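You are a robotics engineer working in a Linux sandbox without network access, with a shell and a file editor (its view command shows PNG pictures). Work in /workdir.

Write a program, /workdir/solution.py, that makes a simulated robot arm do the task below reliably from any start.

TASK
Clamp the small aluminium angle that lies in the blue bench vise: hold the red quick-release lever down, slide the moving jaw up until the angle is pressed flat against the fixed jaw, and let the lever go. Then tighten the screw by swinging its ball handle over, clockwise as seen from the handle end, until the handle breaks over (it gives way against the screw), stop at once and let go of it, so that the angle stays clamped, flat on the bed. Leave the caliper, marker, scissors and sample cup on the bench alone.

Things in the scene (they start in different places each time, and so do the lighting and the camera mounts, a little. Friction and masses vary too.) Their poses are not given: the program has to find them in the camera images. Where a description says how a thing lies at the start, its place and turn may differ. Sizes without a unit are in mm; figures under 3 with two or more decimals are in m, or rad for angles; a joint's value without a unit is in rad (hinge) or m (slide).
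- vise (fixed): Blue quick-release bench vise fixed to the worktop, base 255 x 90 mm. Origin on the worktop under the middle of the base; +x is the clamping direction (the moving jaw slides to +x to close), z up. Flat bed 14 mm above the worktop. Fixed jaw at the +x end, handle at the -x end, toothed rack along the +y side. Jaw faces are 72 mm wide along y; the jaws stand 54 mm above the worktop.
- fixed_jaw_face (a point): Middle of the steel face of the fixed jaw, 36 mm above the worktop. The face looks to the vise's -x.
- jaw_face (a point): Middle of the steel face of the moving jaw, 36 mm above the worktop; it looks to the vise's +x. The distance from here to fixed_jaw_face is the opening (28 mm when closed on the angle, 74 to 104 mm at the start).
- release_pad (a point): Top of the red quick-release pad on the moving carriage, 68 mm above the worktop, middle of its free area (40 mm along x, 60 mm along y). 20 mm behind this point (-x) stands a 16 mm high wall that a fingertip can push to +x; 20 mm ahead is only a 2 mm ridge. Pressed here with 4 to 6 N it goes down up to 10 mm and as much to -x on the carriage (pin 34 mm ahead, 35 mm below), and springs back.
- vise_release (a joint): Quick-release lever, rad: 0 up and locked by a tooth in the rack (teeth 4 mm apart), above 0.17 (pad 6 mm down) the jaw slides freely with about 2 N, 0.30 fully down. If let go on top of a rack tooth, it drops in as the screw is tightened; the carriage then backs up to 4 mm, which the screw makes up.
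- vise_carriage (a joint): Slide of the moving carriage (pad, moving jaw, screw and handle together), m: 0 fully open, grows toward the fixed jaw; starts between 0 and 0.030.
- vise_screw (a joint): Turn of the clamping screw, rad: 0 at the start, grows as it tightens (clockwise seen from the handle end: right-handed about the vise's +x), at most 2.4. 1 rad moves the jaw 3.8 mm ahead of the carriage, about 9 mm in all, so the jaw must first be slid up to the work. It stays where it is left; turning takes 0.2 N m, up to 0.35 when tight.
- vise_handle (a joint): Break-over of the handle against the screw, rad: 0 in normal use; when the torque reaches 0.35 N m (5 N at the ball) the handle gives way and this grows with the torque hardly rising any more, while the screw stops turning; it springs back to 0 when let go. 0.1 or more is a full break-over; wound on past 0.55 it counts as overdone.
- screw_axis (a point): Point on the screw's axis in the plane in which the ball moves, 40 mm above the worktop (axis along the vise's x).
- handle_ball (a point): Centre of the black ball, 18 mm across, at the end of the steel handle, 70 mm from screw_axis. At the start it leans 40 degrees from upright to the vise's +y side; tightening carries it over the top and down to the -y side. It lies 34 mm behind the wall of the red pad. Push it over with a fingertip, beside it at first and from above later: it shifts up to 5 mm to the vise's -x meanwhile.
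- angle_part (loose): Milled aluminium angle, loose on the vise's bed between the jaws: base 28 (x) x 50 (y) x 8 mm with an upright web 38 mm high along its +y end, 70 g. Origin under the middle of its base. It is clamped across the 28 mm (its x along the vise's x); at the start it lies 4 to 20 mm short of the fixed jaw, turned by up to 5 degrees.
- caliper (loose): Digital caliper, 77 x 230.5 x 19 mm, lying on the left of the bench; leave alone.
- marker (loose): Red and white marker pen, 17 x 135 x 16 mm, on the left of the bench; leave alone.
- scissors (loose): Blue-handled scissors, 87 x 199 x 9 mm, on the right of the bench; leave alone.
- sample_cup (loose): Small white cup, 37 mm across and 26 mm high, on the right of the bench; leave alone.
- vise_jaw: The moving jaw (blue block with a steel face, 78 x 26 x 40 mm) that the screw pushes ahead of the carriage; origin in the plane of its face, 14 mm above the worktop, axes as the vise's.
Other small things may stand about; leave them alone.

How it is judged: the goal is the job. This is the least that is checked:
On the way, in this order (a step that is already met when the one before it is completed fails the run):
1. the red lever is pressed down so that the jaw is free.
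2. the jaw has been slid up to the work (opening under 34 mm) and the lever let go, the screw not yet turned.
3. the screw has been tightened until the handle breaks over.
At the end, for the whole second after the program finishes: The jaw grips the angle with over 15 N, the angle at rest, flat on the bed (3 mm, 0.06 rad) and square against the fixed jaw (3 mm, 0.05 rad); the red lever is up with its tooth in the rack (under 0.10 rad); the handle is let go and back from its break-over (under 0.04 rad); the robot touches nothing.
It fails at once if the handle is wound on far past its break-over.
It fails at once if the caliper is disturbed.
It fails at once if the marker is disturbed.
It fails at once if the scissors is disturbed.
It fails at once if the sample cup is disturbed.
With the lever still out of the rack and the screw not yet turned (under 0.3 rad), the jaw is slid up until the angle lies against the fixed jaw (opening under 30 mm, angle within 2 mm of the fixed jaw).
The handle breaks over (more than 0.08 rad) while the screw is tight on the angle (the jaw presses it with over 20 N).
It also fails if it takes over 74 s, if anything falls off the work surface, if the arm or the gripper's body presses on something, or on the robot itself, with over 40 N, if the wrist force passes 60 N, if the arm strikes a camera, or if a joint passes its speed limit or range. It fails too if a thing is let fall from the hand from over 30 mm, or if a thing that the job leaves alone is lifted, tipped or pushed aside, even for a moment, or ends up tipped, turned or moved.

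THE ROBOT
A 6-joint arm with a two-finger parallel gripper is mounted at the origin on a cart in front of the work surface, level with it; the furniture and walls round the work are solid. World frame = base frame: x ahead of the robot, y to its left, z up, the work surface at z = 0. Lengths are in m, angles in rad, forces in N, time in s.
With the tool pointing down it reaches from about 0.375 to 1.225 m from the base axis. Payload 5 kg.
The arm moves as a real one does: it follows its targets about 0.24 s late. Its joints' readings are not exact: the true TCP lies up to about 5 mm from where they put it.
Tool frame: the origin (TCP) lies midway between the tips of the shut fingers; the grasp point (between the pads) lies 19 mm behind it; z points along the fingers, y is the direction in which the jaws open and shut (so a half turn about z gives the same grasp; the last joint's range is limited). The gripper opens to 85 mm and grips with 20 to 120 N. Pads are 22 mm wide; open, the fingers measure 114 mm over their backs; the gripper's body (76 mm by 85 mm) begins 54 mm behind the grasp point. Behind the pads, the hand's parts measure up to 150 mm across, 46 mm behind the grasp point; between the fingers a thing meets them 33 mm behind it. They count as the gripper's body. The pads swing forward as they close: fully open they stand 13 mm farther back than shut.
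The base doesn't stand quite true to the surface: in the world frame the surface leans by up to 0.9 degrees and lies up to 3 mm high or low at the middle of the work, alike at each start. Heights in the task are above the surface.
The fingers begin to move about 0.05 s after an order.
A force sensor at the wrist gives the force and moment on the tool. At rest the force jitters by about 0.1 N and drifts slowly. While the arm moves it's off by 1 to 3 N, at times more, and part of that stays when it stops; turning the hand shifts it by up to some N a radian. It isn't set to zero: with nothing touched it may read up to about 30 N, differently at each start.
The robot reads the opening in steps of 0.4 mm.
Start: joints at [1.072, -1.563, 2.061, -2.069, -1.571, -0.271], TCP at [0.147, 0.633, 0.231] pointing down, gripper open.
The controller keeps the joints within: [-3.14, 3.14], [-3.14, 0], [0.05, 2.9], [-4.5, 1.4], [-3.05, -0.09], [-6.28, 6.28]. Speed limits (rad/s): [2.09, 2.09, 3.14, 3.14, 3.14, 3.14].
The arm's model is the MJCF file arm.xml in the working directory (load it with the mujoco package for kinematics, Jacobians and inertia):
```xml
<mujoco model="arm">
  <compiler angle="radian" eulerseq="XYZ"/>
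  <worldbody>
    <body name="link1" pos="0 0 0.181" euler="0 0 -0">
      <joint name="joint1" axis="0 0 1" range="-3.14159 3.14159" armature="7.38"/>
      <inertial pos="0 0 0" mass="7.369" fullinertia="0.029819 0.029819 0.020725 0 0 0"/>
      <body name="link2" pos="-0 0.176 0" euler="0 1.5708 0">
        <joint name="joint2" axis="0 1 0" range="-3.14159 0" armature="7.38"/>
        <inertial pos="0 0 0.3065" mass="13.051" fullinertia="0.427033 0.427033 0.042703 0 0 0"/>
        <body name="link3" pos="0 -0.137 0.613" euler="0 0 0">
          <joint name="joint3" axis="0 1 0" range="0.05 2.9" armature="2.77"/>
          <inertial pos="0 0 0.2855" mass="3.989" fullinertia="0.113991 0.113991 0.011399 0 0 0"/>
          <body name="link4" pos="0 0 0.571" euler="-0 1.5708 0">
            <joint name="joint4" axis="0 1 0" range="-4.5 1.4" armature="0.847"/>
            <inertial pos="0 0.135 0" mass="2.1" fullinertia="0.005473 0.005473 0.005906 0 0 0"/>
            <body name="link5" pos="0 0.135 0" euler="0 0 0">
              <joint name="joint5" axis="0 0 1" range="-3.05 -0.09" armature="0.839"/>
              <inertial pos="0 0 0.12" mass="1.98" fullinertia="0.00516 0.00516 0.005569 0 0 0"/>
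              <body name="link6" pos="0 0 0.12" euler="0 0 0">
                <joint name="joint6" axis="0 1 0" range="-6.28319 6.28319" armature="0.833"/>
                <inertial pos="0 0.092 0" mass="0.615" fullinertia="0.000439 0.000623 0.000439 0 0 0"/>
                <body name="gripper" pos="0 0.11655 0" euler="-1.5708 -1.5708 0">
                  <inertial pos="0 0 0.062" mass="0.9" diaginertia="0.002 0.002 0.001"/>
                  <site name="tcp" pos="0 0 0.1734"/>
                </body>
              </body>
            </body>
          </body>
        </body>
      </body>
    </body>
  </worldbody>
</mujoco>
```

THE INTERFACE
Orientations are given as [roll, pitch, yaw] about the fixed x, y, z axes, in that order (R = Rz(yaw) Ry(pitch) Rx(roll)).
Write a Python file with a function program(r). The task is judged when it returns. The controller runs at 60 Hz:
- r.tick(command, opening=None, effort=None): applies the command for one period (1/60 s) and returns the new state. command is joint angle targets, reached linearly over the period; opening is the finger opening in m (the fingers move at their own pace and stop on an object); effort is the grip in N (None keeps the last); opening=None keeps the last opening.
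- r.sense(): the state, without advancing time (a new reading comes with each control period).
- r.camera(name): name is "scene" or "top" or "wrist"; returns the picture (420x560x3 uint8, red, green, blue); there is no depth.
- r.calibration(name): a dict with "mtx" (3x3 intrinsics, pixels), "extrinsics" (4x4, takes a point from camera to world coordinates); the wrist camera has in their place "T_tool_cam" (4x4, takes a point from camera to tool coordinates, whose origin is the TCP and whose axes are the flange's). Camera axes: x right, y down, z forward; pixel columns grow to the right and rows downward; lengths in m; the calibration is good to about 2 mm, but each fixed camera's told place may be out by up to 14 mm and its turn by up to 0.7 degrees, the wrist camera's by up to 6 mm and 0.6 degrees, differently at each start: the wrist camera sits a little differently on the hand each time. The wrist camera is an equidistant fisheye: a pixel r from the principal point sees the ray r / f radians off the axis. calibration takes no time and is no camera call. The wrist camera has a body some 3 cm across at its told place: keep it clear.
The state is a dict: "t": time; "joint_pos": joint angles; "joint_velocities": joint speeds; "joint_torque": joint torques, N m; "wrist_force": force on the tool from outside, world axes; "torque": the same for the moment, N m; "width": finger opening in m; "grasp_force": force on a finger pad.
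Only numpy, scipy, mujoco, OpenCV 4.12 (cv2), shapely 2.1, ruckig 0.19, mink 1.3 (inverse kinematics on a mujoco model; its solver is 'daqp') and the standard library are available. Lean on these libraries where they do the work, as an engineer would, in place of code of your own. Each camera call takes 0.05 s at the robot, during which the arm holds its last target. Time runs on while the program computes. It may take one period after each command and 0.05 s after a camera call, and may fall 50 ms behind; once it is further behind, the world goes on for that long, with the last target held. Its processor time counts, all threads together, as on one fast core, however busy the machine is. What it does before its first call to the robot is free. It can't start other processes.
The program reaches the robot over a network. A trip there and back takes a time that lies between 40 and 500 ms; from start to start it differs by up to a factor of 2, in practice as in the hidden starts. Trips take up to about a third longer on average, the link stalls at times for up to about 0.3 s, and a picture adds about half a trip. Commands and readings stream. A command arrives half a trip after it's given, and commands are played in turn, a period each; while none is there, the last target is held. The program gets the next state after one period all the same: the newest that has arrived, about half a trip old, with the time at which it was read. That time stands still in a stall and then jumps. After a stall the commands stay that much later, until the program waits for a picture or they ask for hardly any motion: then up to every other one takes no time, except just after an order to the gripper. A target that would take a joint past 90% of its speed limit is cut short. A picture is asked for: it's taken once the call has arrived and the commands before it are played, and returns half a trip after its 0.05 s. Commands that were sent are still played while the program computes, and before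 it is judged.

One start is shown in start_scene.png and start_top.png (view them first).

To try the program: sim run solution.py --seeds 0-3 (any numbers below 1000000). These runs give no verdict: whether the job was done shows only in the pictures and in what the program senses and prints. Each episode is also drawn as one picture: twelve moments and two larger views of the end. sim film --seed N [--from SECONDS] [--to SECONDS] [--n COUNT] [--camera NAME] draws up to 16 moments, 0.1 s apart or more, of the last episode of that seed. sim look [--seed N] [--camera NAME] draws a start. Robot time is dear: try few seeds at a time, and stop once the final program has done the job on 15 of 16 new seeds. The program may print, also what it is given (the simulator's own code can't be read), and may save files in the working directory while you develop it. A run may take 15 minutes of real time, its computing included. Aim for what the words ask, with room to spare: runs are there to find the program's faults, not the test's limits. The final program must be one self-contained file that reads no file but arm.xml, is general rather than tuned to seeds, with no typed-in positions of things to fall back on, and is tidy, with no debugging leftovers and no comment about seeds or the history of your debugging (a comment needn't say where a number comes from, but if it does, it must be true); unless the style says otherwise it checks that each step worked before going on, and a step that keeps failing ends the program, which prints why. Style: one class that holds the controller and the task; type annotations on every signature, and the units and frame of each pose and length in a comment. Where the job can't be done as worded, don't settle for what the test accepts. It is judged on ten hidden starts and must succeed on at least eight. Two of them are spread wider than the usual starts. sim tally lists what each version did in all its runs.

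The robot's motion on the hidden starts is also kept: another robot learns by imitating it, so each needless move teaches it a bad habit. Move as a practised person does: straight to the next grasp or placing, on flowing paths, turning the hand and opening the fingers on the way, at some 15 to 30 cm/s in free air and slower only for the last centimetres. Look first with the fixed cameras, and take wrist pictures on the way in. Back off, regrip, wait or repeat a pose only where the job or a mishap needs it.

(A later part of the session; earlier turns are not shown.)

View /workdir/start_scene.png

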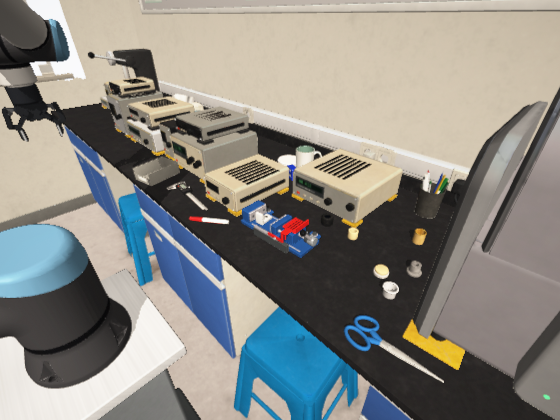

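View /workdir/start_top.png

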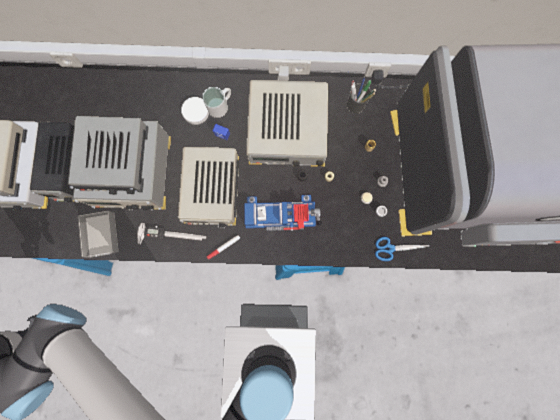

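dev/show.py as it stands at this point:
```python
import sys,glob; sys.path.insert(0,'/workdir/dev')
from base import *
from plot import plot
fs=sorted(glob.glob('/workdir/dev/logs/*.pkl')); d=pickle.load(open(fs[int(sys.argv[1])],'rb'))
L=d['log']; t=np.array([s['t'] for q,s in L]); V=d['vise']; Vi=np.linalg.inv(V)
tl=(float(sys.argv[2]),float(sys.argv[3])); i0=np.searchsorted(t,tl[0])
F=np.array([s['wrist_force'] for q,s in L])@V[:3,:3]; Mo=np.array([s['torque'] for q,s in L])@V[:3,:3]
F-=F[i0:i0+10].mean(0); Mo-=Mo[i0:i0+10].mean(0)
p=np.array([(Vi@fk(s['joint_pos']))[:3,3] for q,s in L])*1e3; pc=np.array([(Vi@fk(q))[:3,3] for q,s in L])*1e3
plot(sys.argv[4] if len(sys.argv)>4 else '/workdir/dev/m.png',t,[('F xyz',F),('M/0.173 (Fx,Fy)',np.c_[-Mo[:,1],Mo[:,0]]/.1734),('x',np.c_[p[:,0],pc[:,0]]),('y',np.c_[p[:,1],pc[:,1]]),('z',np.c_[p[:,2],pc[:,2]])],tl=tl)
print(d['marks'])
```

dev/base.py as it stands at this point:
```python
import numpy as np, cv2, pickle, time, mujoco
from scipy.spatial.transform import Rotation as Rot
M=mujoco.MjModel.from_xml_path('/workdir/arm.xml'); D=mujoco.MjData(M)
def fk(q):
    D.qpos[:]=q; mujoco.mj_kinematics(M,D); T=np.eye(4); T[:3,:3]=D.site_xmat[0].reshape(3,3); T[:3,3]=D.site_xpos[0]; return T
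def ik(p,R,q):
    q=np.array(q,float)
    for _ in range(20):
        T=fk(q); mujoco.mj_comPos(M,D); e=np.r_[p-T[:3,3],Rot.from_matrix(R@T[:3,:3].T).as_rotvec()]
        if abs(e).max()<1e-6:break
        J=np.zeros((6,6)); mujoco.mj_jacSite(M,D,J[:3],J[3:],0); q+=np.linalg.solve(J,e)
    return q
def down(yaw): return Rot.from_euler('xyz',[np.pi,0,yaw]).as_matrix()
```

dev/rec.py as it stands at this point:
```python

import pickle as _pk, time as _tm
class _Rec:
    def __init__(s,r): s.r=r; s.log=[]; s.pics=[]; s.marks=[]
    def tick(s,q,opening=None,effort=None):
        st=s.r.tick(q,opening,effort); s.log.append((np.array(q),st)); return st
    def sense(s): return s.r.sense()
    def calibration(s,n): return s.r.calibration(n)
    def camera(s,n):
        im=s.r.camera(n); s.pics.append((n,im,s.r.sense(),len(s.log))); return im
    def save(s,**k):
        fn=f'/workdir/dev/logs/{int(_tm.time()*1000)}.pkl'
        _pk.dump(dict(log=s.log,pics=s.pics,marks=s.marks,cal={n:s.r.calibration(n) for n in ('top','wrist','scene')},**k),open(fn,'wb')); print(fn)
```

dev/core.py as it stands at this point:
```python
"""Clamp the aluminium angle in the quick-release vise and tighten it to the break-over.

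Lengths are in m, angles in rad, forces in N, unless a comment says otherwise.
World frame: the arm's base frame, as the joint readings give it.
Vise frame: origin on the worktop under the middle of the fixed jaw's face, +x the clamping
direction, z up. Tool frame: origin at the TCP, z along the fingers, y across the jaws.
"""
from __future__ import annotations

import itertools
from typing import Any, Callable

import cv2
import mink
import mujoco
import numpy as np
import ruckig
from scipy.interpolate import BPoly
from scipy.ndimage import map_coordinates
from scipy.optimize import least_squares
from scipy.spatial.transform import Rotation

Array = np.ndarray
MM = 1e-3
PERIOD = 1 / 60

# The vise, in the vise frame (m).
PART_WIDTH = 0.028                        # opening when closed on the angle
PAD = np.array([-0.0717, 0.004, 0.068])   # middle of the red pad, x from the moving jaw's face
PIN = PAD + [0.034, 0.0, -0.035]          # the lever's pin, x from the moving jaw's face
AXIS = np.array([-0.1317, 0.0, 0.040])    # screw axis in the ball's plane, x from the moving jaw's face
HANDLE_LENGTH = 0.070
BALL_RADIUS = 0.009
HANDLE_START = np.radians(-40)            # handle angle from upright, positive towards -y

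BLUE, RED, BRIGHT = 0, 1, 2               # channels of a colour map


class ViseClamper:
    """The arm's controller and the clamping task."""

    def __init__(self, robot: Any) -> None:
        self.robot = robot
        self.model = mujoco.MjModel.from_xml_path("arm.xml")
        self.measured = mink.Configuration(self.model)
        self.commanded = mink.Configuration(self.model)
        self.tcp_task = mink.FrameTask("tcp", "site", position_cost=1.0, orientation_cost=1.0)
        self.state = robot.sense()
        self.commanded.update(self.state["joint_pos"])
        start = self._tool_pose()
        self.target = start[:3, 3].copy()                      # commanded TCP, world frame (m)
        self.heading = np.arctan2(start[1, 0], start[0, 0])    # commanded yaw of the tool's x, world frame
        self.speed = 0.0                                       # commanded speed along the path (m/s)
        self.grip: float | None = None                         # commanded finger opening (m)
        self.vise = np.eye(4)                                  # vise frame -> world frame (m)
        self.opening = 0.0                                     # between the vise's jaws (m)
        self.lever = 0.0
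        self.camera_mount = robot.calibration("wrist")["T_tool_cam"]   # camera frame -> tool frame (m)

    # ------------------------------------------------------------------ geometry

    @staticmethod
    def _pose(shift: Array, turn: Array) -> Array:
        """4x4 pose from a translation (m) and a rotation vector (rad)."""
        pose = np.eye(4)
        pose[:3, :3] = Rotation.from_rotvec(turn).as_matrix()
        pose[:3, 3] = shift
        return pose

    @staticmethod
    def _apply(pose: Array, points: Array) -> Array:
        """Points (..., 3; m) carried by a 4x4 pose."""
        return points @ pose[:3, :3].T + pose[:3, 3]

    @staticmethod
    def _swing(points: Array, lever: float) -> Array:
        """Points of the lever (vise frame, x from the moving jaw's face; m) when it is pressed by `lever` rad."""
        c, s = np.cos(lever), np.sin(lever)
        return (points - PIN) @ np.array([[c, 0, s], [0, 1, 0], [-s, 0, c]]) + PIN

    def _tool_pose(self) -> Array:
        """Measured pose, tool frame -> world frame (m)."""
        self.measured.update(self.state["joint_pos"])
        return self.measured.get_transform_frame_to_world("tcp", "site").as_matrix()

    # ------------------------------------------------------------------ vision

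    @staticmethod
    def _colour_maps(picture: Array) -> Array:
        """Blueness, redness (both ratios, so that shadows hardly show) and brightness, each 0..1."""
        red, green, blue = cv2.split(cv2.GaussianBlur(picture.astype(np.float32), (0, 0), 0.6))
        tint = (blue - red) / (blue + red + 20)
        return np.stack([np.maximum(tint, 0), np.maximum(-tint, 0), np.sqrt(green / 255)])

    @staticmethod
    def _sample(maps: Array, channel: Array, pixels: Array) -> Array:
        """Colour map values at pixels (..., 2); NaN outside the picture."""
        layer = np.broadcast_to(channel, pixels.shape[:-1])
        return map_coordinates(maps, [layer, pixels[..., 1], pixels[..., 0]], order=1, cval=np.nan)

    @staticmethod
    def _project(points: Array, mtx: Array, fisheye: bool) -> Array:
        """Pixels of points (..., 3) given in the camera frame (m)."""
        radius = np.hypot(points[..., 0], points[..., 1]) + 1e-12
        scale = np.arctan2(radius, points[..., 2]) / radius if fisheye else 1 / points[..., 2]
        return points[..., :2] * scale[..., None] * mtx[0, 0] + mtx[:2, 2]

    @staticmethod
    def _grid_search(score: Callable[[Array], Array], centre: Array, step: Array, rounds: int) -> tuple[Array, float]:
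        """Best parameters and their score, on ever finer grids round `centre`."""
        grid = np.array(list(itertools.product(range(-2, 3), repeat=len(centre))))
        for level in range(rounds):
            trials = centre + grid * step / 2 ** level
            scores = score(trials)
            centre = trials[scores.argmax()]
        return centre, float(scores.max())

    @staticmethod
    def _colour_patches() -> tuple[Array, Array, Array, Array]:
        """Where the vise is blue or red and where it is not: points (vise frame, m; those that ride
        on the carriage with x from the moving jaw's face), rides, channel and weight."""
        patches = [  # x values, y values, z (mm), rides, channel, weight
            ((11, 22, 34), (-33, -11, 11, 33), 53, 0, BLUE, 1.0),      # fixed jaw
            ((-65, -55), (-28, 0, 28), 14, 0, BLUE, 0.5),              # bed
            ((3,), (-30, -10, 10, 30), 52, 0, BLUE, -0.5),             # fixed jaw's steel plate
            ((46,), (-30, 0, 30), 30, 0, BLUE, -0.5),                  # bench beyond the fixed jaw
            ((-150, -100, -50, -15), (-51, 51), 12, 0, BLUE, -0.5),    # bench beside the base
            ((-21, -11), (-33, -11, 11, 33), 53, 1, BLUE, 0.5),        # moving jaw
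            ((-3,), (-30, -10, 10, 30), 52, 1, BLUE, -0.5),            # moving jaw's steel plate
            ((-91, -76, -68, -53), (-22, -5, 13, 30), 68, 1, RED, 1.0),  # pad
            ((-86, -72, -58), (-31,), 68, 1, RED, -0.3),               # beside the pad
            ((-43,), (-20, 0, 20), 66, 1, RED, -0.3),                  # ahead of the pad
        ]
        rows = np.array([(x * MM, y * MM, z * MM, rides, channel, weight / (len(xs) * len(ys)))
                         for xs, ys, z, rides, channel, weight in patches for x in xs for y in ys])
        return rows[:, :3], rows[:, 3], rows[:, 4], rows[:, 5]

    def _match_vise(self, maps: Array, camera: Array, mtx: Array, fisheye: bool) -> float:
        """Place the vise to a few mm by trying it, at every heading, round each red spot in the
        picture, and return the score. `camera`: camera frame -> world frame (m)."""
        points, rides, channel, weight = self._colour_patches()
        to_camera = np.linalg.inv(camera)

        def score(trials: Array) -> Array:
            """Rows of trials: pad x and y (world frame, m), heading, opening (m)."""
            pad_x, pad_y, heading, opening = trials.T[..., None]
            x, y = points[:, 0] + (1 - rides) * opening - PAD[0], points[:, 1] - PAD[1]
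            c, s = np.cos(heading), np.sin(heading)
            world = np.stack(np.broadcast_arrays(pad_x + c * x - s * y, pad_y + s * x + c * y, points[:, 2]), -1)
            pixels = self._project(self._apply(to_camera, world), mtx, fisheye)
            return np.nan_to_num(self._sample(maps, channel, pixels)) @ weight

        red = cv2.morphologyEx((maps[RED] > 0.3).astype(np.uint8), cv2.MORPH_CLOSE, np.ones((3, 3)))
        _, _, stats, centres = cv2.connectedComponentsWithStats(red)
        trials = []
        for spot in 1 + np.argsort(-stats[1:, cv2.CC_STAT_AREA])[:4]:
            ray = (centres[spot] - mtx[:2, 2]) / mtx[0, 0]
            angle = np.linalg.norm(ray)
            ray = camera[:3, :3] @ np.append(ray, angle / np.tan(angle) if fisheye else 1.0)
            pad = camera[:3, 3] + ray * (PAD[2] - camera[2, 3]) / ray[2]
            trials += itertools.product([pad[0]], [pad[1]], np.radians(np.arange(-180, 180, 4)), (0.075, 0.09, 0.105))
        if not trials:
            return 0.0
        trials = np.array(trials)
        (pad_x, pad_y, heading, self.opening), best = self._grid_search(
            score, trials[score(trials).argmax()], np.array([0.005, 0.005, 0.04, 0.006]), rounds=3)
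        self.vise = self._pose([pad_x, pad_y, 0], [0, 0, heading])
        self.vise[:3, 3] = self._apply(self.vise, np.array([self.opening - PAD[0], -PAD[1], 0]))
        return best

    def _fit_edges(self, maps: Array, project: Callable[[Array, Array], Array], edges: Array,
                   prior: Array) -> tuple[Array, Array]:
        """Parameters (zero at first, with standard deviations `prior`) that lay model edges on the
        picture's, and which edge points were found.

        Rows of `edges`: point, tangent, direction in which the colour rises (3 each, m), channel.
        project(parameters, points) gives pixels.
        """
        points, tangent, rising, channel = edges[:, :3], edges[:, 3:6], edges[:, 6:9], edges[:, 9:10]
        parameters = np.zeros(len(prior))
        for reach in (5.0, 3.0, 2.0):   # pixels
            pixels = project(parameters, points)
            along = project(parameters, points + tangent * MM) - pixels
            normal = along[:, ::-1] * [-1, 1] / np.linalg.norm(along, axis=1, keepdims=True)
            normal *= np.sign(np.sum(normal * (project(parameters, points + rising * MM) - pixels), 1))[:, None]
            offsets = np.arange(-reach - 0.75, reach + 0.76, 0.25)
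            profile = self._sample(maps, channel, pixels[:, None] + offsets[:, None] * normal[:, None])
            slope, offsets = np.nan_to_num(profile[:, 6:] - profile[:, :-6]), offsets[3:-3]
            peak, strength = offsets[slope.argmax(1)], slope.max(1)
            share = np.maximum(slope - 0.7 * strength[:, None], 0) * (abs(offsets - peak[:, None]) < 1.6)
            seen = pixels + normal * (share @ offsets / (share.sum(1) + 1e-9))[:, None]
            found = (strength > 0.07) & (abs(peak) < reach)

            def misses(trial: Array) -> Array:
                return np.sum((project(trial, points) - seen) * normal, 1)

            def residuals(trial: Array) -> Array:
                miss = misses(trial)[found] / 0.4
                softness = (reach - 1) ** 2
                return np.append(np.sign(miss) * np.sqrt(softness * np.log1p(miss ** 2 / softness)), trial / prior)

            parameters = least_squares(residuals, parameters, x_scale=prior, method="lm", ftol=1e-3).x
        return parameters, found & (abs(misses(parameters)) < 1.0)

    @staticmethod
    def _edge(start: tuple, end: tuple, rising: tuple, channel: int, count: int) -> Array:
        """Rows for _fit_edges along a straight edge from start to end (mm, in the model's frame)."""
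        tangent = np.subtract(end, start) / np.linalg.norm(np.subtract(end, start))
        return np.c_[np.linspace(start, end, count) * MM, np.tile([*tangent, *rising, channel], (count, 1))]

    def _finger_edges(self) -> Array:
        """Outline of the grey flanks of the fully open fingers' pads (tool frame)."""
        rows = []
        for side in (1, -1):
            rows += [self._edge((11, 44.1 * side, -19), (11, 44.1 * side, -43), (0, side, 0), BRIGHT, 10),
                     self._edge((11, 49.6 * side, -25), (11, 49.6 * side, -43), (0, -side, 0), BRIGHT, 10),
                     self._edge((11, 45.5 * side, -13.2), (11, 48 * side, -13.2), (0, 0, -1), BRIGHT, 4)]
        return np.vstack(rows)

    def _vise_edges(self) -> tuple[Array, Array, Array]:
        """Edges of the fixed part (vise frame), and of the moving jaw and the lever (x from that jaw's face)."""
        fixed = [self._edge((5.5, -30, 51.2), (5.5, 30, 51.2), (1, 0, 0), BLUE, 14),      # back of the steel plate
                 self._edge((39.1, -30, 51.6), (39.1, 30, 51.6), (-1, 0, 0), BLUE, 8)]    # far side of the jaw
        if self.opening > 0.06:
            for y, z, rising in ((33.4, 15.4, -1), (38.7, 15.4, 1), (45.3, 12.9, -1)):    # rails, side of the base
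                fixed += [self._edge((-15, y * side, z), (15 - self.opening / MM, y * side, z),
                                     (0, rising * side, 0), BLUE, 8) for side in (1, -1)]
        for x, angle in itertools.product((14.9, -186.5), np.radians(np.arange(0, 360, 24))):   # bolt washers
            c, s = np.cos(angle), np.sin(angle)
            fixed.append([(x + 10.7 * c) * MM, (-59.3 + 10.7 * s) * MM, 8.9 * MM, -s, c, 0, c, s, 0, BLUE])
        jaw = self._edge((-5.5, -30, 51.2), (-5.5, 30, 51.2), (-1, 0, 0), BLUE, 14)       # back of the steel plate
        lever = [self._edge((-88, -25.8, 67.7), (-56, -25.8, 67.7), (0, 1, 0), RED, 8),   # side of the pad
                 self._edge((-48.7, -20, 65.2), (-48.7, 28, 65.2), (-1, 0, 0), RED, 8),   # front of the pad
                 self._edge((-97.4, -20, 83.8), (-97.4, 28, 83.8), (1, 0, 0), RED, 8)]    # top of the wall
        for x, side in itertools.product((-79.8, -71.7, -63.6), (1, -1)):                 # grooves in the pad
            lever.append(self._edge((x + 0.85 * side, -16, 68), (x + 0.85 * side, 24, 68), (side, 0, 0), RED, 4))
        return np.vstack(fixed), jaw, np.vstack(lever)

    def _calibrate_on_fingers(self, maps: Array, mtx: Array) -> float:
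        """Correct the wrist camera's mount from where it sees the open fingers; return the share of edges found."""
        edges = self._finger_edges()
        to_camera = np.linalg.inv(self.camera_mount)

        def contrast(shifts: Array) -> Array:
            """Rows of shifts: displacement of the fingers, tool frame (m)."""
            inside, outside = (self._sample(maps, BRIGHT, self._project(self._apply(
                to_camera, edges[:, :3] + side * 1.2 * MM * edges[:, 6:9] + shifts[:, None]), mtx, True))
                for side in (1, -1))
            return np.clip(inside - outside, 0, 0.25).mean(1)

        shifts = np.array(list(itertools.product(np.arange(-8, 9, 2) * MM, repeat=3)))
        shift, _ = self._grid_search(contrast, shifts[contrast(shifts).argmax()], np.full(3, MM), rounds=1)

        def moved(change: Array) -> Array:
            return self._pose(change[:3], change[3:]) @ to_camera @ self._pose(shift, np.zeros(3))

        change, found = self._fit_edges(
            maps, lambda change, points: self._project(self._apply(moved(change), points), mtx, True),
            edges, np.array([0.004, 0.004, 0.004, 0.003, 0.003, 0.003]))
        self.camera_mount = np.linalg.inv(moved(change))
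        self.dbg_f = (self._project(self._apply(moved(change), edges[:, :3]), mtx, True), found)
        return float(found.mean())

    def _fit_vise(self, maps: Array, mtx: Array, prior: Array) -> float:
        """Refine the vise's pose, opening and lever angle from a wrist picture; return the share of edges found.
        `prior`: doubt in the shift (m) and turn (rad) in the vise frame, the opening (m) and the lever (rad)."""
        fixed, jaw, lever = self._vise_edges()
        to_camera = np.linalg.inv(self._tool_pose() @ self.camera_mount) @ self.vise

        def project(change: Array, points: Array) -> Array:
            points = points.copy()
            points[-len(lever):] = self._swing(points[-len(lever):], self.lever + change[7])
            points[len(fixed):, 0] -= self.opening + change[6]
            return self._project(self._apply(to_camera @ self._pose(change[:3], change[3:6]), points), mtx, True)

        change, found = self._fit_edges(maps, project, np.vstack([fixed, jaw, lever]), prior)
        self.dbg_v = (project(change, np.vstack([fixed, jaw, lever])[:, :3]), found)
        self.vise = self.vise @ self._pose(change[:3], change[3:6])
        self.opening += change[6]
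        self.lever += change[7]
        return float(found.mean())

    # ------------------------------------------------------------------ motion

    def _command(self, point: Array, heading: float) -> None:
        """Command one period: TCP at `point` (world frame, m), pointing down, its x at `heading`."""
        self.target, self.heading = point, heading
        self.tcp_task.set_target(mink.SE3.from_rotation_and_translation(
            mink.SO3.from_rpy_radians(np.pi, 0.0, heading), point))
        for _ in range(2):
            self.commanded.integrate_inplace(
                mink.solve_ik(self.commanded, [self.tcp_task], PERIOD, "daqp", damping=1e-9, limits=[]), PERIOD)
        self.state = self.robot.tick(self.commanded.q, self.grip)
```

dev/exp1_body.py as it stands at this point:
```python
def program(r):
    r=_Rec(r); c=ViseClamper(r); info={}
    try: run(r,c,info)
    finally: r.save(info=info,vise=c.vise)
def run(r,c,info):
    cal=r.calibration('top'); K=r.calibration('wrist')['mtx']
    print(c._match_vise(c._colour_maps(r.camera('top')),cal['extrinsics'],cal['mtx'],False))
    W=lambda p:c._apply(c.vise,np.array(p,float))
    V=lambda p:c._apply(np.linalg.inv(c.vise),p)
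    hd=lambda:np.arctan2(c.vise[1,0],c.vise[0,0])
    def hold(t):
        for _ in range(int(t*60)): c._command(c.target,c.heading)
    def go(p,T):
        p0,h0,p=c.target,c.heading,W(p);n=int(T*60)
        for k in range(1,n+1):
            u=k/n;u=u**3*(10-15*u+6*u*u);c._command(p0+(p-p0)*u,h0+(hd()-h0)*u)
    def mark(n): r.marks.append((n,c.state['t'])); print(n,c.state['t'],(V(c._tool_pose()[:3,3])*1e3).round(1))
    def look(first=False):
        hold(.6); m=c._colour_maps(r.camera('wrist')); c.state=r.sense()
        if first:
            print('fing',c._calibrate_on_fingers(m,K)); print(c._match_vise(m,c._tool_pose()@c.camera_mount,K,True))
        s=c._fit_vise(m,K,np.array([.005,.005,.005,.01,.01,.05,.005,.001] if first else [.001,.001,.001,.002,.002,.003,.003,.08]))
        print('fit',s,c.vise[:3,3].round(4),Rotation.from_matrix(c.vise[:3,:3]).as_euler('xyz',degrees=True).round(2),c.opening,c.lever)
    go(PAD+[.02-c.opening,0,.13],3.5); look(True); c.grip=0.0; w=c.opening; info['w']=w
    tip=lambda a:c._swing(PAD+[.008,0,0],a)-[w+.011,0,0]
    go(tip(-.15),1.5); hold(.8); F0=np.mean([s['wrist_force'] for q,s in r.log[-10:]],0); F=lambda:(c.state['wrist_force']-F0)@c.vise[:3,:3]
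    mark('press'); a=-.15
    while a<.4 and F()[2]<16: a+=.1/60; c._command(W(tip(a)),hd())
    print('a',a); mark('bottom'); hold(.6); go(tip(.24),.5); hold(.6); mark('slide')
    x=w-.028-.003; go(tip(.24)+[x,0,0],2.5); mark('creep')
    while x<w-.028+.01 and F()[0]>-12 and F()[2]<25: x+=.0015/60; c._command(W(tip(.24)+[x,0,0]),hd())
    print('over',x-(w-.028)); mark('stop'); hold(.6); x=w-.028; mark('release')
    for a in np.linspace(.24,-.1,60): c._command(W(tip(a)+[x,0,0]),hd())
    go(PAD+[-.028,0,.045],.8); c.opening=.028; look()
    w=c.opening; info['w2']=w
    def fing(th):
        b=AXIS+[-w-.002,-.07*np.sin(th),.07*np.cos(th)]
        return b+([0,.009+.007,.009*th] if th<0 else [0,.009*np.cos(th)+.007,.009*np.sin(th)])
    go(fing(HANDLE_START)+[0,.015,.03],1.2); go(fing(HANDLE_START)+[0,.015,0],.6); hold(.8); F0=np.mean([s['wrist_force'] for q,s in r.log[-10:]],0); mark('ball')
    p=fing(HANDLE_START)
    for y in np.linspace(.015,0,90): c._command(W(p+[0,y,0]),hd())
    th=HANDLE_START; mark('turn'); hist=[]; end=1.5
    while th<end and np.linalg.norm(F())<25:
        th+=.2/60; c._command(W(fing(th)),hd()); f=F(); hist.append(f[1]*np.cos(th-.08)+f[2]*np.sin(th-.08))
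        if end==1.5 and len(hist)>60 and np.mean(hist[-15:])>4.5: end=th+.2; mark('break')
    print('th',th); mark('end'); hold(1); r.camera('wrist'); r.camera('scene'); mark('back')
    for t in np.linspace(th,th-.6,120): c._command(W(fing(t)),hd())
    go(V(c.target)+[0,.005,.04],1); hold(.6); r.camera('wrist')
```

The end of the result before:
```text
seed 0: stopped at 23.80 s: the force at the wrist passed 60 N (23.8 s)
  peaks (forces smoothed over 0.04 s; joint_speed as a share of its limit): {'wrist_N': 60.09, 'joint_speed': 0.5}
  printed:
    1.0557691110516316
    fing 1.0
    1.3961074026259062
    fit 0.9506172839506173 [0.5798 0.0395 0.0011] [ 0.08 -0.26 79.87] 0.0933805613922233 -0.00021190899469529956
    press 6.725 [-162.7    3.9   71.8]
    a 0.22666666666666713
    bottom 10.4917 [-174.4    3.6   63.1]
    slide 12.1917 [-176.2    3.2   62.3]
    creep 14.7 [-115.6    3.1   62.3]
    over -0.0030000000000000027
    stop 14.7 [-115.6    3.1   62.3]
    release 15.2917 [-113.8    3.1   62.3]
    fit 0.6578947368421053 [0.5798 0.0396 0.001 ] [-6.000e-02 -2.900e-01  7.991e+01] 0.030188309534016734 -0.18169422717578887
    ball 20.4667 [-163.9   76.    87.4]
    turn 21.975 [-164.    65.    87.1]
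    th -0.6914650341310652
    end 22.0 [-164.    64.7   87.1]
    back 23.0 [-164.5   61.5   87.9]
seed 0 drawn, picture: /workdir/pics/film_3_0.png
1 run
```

```bash
cd /workdir/dev; ls logs; ls /workdir/dev/logs /tmp | head; python show.py -1 6.3 17 m.png;  python show.py -1 20 24 m2.png
```

View /workdir/pics/film_3_0.png

```text
/tmp:
bash_jobs.1000
bash_tool_c55dc987-47aa-4124-a43c-50533f11ea40
line_io_timeout_responses
rq

/workdir/dev/logs:
Traceback (most recent call last):
  File "/workdir/dev/show.py", line 4, in <module>
    fs=sorted(glob.glob('/workdir/dev/logs/*.pkl')); d=pickle.load(open(fs[int(sys.argv[1])],'rb'))
                                                                        ~~^^^^^^^^^^^^^^^^^^
IndexError: list index out of range
Traceback (most recent call last):
  File "/workdir/dev/show.py", line 4, in <module>
    fs=sorted(glob.glob('/workdir/dev/logs/*.pkl')); d=pickle.load(open(fs[int(sys.argv[1])],'rb'))
                                                                        ~~^^^^^^^^^^^^^^^^^^
IndexError: list index out of range
```

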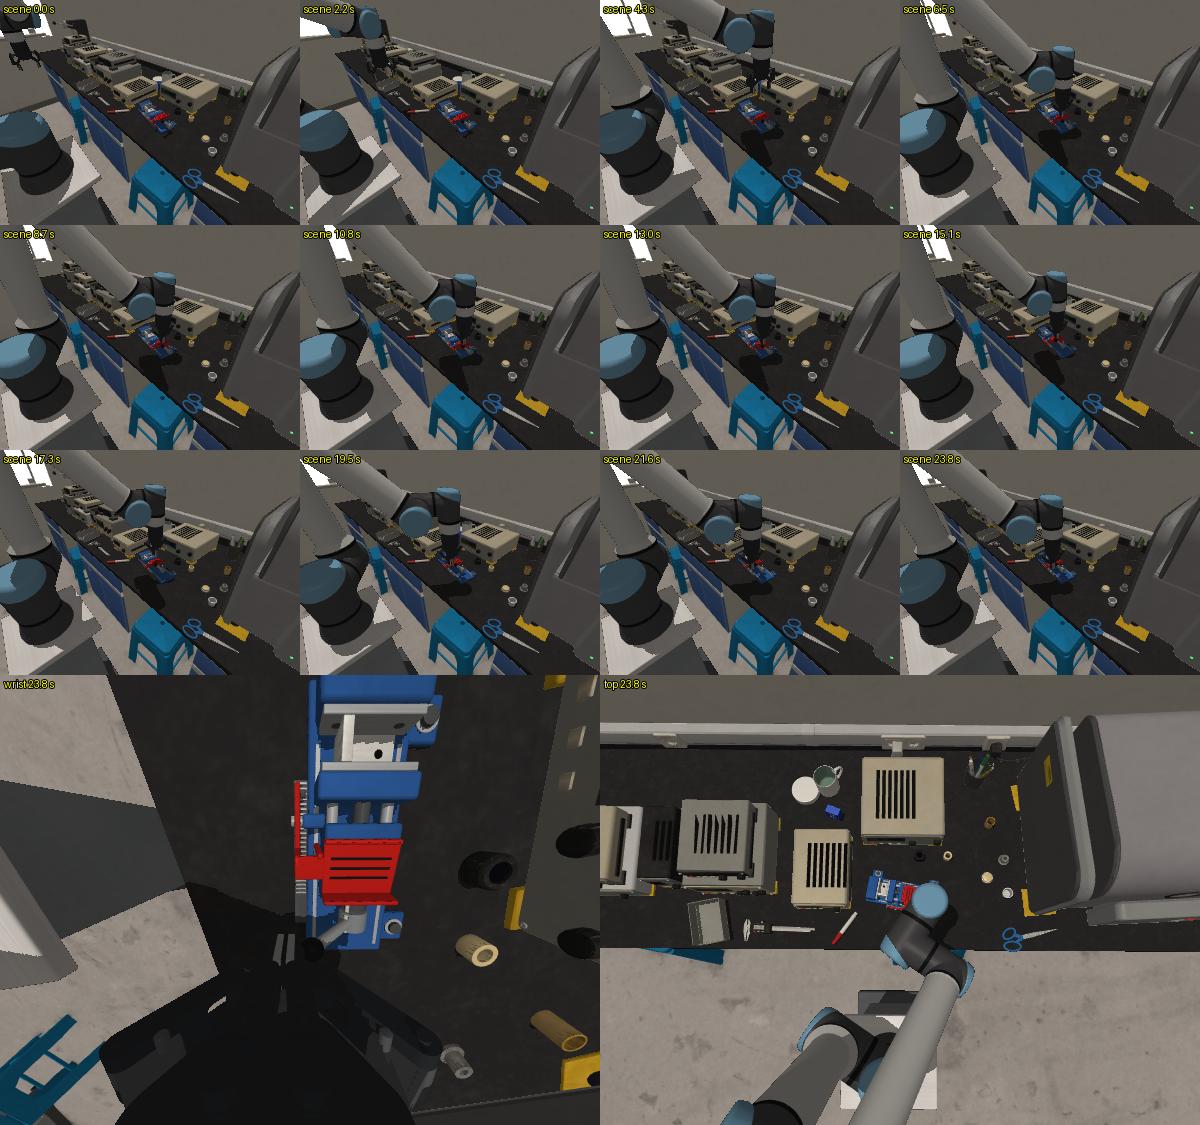

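```bash
cd /workdir/dev; cat > rec.py <<'E'

import pickle as _pk, time as _tm
class _Rec:
    def __init__(s,r):
        s.r=r; s.log=[]; fn=f'/workdir/dev/logs/{int(_tm.time()*1000)}.pkl'; s.f=open(fn,'wb'); print(fn)
        s.put('cal',{n:r.calibration(n) for n in ('top','wrist','scene')})
    def put(s,k,v): _pk.dump((k,v),s.f); s.f.flush()
    def tick(s,q,opening=None,effort=None):
        st=s.r.tick(q,opening,effort); s.log.append((np.array(q),st)); s.put('log',s.log[-1]); return st
    def sense(s): return s.r.sense()
    def calibration(s,n): return s.r.calibration(n)
    def camera(s,n):
        im=s.r.camera(n); s.put('pics',(n,im,s.r.sense(),len(s.log))); return im
E
cat >> base.py <<'E'
def load(i):
    import glob,collections
    f=open(sorted(glob.glob('/workdir/dev/logs/*.pkl'))[i],'rb'); d=collections.defaultdict(list)
    while True:
        try: k,v=pickle.load(f)
        except Exception: break
        d[k].append(v)
    d['cal']=d['cal'][0]
    return d
E
sed -i "s/^fs=sorted.*/d=load(int(sys.argv[1]))/; s/V=d\['vise'\]/V=d['vise'][-1]/" show.py
python - <<'E'
s=open('core.py').read()
s=s.replace('''heading: float) -> None:
        """Command one period''','''heading: float, lean: float = 0.0) -> None:
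        """Command one period''').replace("self.target, self.heading = point, heading","self.target, self.heading, self.lean = point, heading, lean").replace("from_rpy_radians(np.pi, 0.0","from_rpy_radians(np.pi - lean, 0.0").replace("        self.lever = 0.0\n","        self.lever = 0.0\n        self.lean = 0.0\n")
open('core.py','w').write(s)
s=open('exp1_body.py').read()
s=s.replace("    try: run(r,c,info)\n    finally: r.save(info=info,vise=c.vise)","    run(r,c,info)")
s=s.replace("r.marks.append((n,c.state['t']))","r.put('marks',(n,c.state['t']))").replace("        print('fit'","        r.put('vise',c.vise); print('fit'")
s=s.replace("c._command(c.target,c.heading)","c._command(c.target,c.heading,c.lean)").replace("def go(p,T):\n","def go(p,T,l=0):\n        l0=c.lean\n").replace("h0+(hd()-h0)*u)","h0+(hd()-h0)*u,l0+(l-l0)*u)")
s=s.replace("go(tip(.24),.5); hold(.6)","go(tip(.21),.5); hold(.6)").replace("tip(.24)","tip(.21)").replace("np.linspace(.24,","np.linspace(.21,").replace("x=w-.028-.003;","x=w-.028-.006;").replace("x=w-.028; mark","mark")
s=s[:s.index("    def fing")]+'''    L=np.radians(25)
    def fing(th,back=0):
        b=AXIS+[-w-.002,-.07*np.sin(th),.07*np.cos(th)]
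        return b+(.009+.012+back)*np.array([0,np.cos(th),np.sin(th)])-.013*np.array([0,np.sin(L),np.cos(L)])
    H=HANDLE_START
    go(fing(H,.012)+[0,.005,.04],1.2,L); go(fing(H,.012),.8,L); hold(.8); F0=np.mean([s['wrist_force'] for q,s in r.log[-10:]],0); r.camera('wrist'); r.camera('scene'); mark('ball')
    for y in np.linspace(.012,0,90):
        c._command(W(fing(H,y)),hd(),L)
        if np.linalg.norm(F())>15: return
    th=H; mark('turn'); hist=[]; end=1.5
    while th<end and np.linalg.norm(F())<15:
        th+=.2/60; c._command(W(fing(th)),hd(),L); f=F(); hist.append(f[1]*np.cos(th-.06)+f[2]*np.sin(th-.06))
        if end==1.5 and len(hist)>60 and np.mean(hist[-15:])>4.5: end=th+.2; mark('break')
    print('th',th); mark('end'); hold(1); r.camera('wrist'); r.camera('scene'); mark('back')
    for t in np.linspace(th,th-.5,120): c._command(W(fing(t)),hd(),L)
    go(V(c.target)+[0,.005,.03],1,L); hold(.6); r.camera('wrist')
'''
open('exp1_body.py','w').write(s)
E
cat core.py rec.py exp1_body.py > exp1.py; cd ..; sim run dev/exp1.py --seeds 0-0; cd dev; python show.py -1 6.3 18.5 m.png;  python show.py -1 21 40 m2.png
```

View /workdir/dev/m.png

View /workdir/dev/m2.png

```text
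seed 0: ran (36.81 s, 0.06 s of it while the program computed)
  peaks (forces smoothed over 0.04 s; joint_speed as a share of its limit): {'wrist_N': 46.92, 'joint_speed': 0.5}
  printed:
    /workdir/dev/logs/1799214818306.pkl
    1.0557691110516316
    fing 1.0
    1.3961074026259062
    fit 0.9506172839506173 [0.5798 0.0395 0.0011] [ 0.08 -0.26 79.87] 0.0933805613922233 -0.00021190899469529956
    press 6.7917 [-162.7    3.9   71.8]
    a 0.2283333333333338
    bottom 10.5667 [-174.4    3.6   63.1]
    slide 12.2667 [-175.4    3.4   62.8]
    creep 14.7667 [-117.6    3.4   62.8]
    over -0.005999999999999998
    stop 14.7667 [-117.6    3.4   62.8]
    release 15.3667 [-115.8    3.4   62.8]
    fit 0.6666666666666666 [0.5799 0.0396 0.0011] [ 2.000e-02 -2.800e-01  7.992e+01] 0.02725210810403903 0.13813403291041482
    ball 20.7667 [-161.    64.8   60.7]
    turn 22.625 [-161.    58.4   65.9]
    th 0.8452016325355985
    end 30.3417 [-160.7  -35.2   92.8]
    back 31.325 [-160.7  -41.6   88.1]
seed 0 drawn, picture: /workdir/pics/film_4_0.png
1 run
[('press', 6.7917), ('bottom', 10.5667), ('slide', 12.2667), ('creep', 14.7667), ('stop', 14.7667), ('release', 15.3667), ('ball', 20.7667), ('turn', 22.625), ('end', 30.3417), ('back', 31.325)]
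[('press', 6.7917), ('bottom', 10.5667), ('slide', 12.2667), ('creep', 14.7667), ('stop', 14.7667), ('release', 15.3667), ('ball', 20.7667), ('turn', 22.625), ('end', 30.3417), ('back', 31.325)]
```

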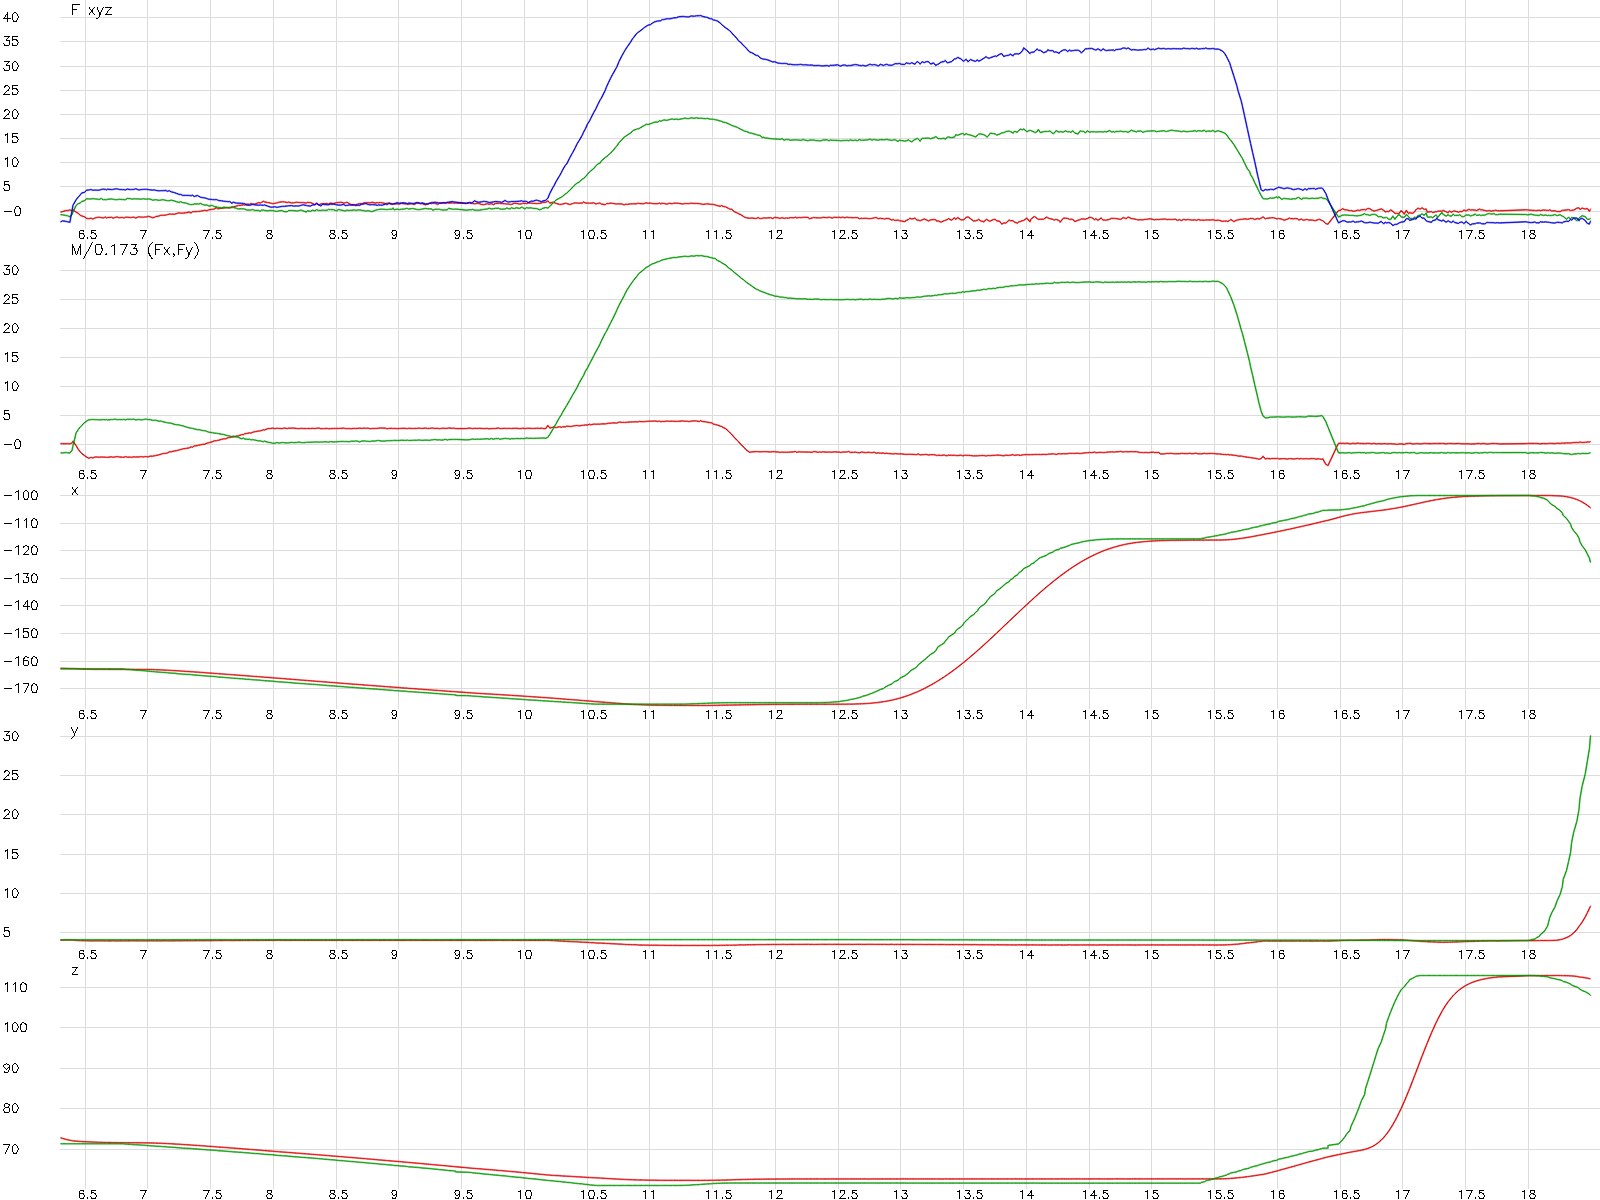

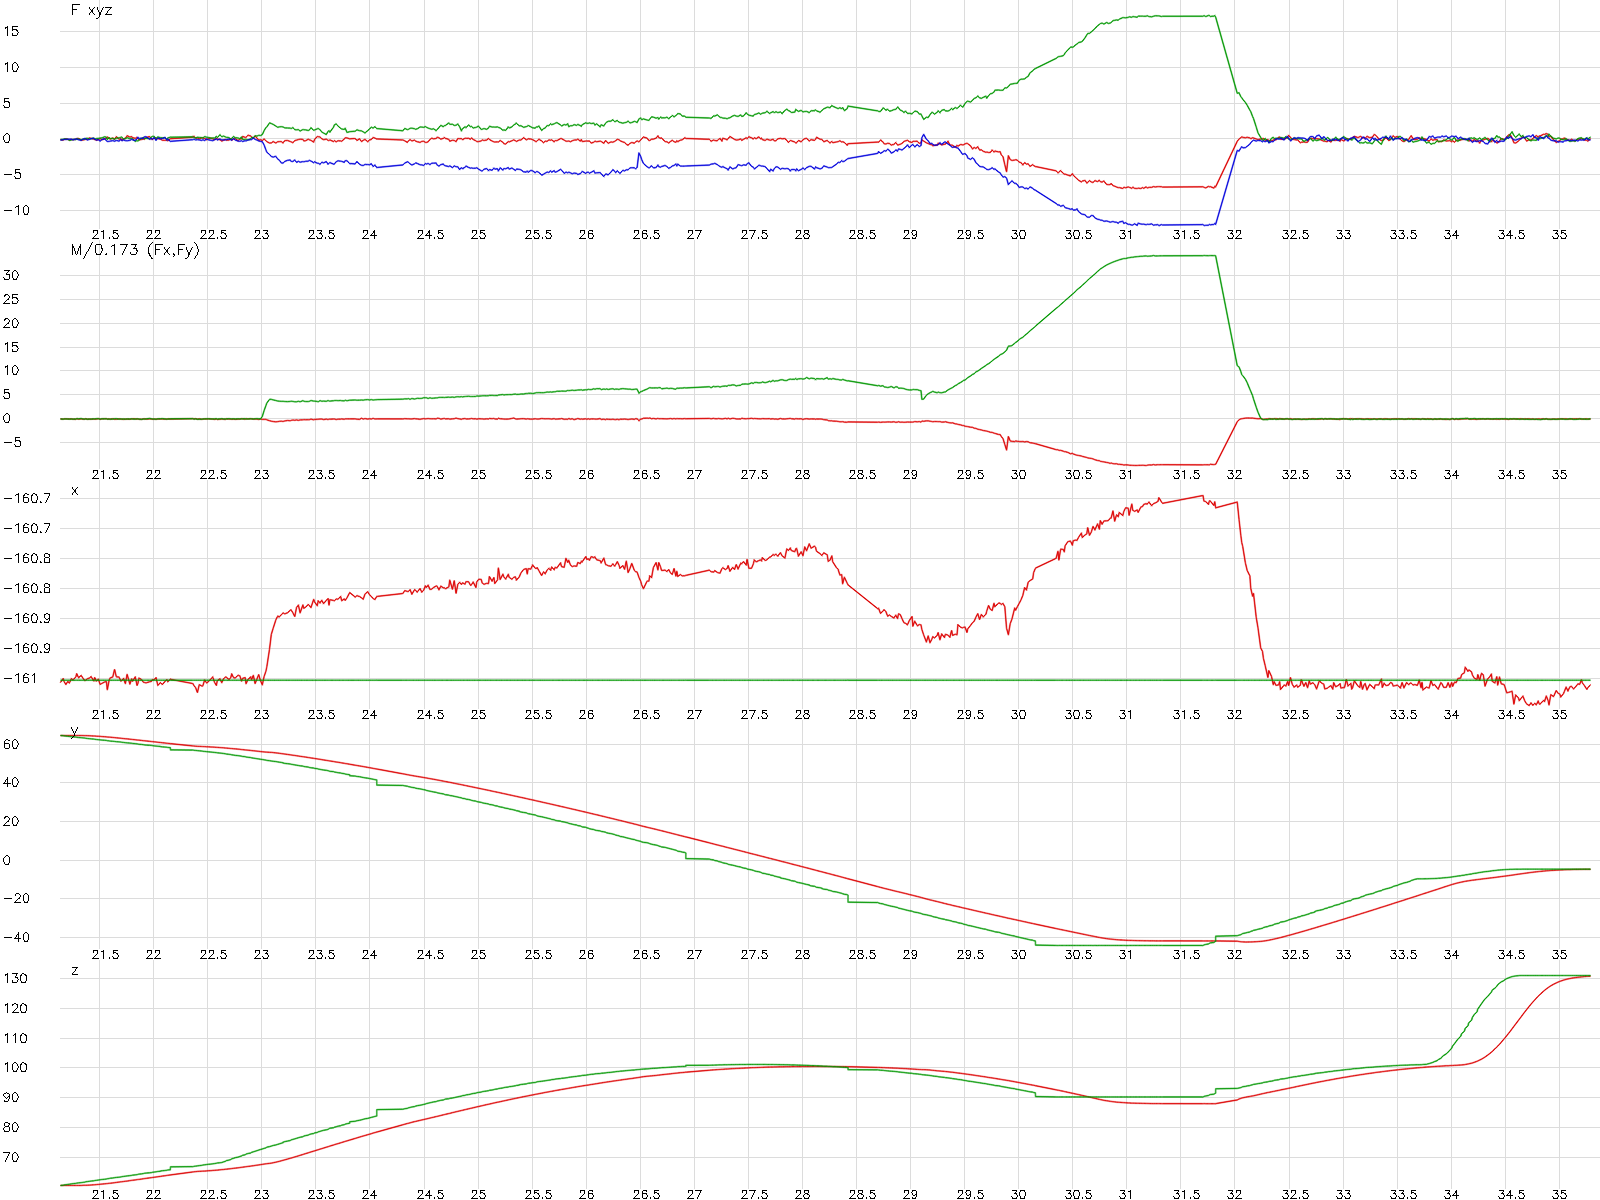

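```bash
cd /workdir/dev; python -c "
from base import *
d=load(-1);P=d['pics'];print([(p[0],p[2]['t']) for p in P])
def c(i):
    im=P[i][1]
    return cv2.resize(im[140:280,230:380] if P[i][0]=='scene' else im[140:420,130:430],(640,600),interpolation=cv2.INTER_CUBIC)
g=lambda im:(255*(im/255)**.6).astype('u1')
cv2.imwrite('m.png',g(np.vstack([np.hstack([cv2.resize(P[2][1][:350,100:470],(640,600)),c(3),c(4)]),np.hstack([c(7),c(5),c(6)])]))[...,::-1])
"; cd ..; sim film --seed 0 --from 23 --to 33 --n 12 --camera wrist
```

View /workdir/dev/m.png

```text
[('top', 0.1333), ('wrist', 4.425), ('wrist', 17.9583), ('wrist', 20.95), ('scene', 21.1167), ('wrist', 31.5083), ('scene', 31.675), ('wrist', 35.4667)]
picture: /workdir/pics/part_0_0.png
```

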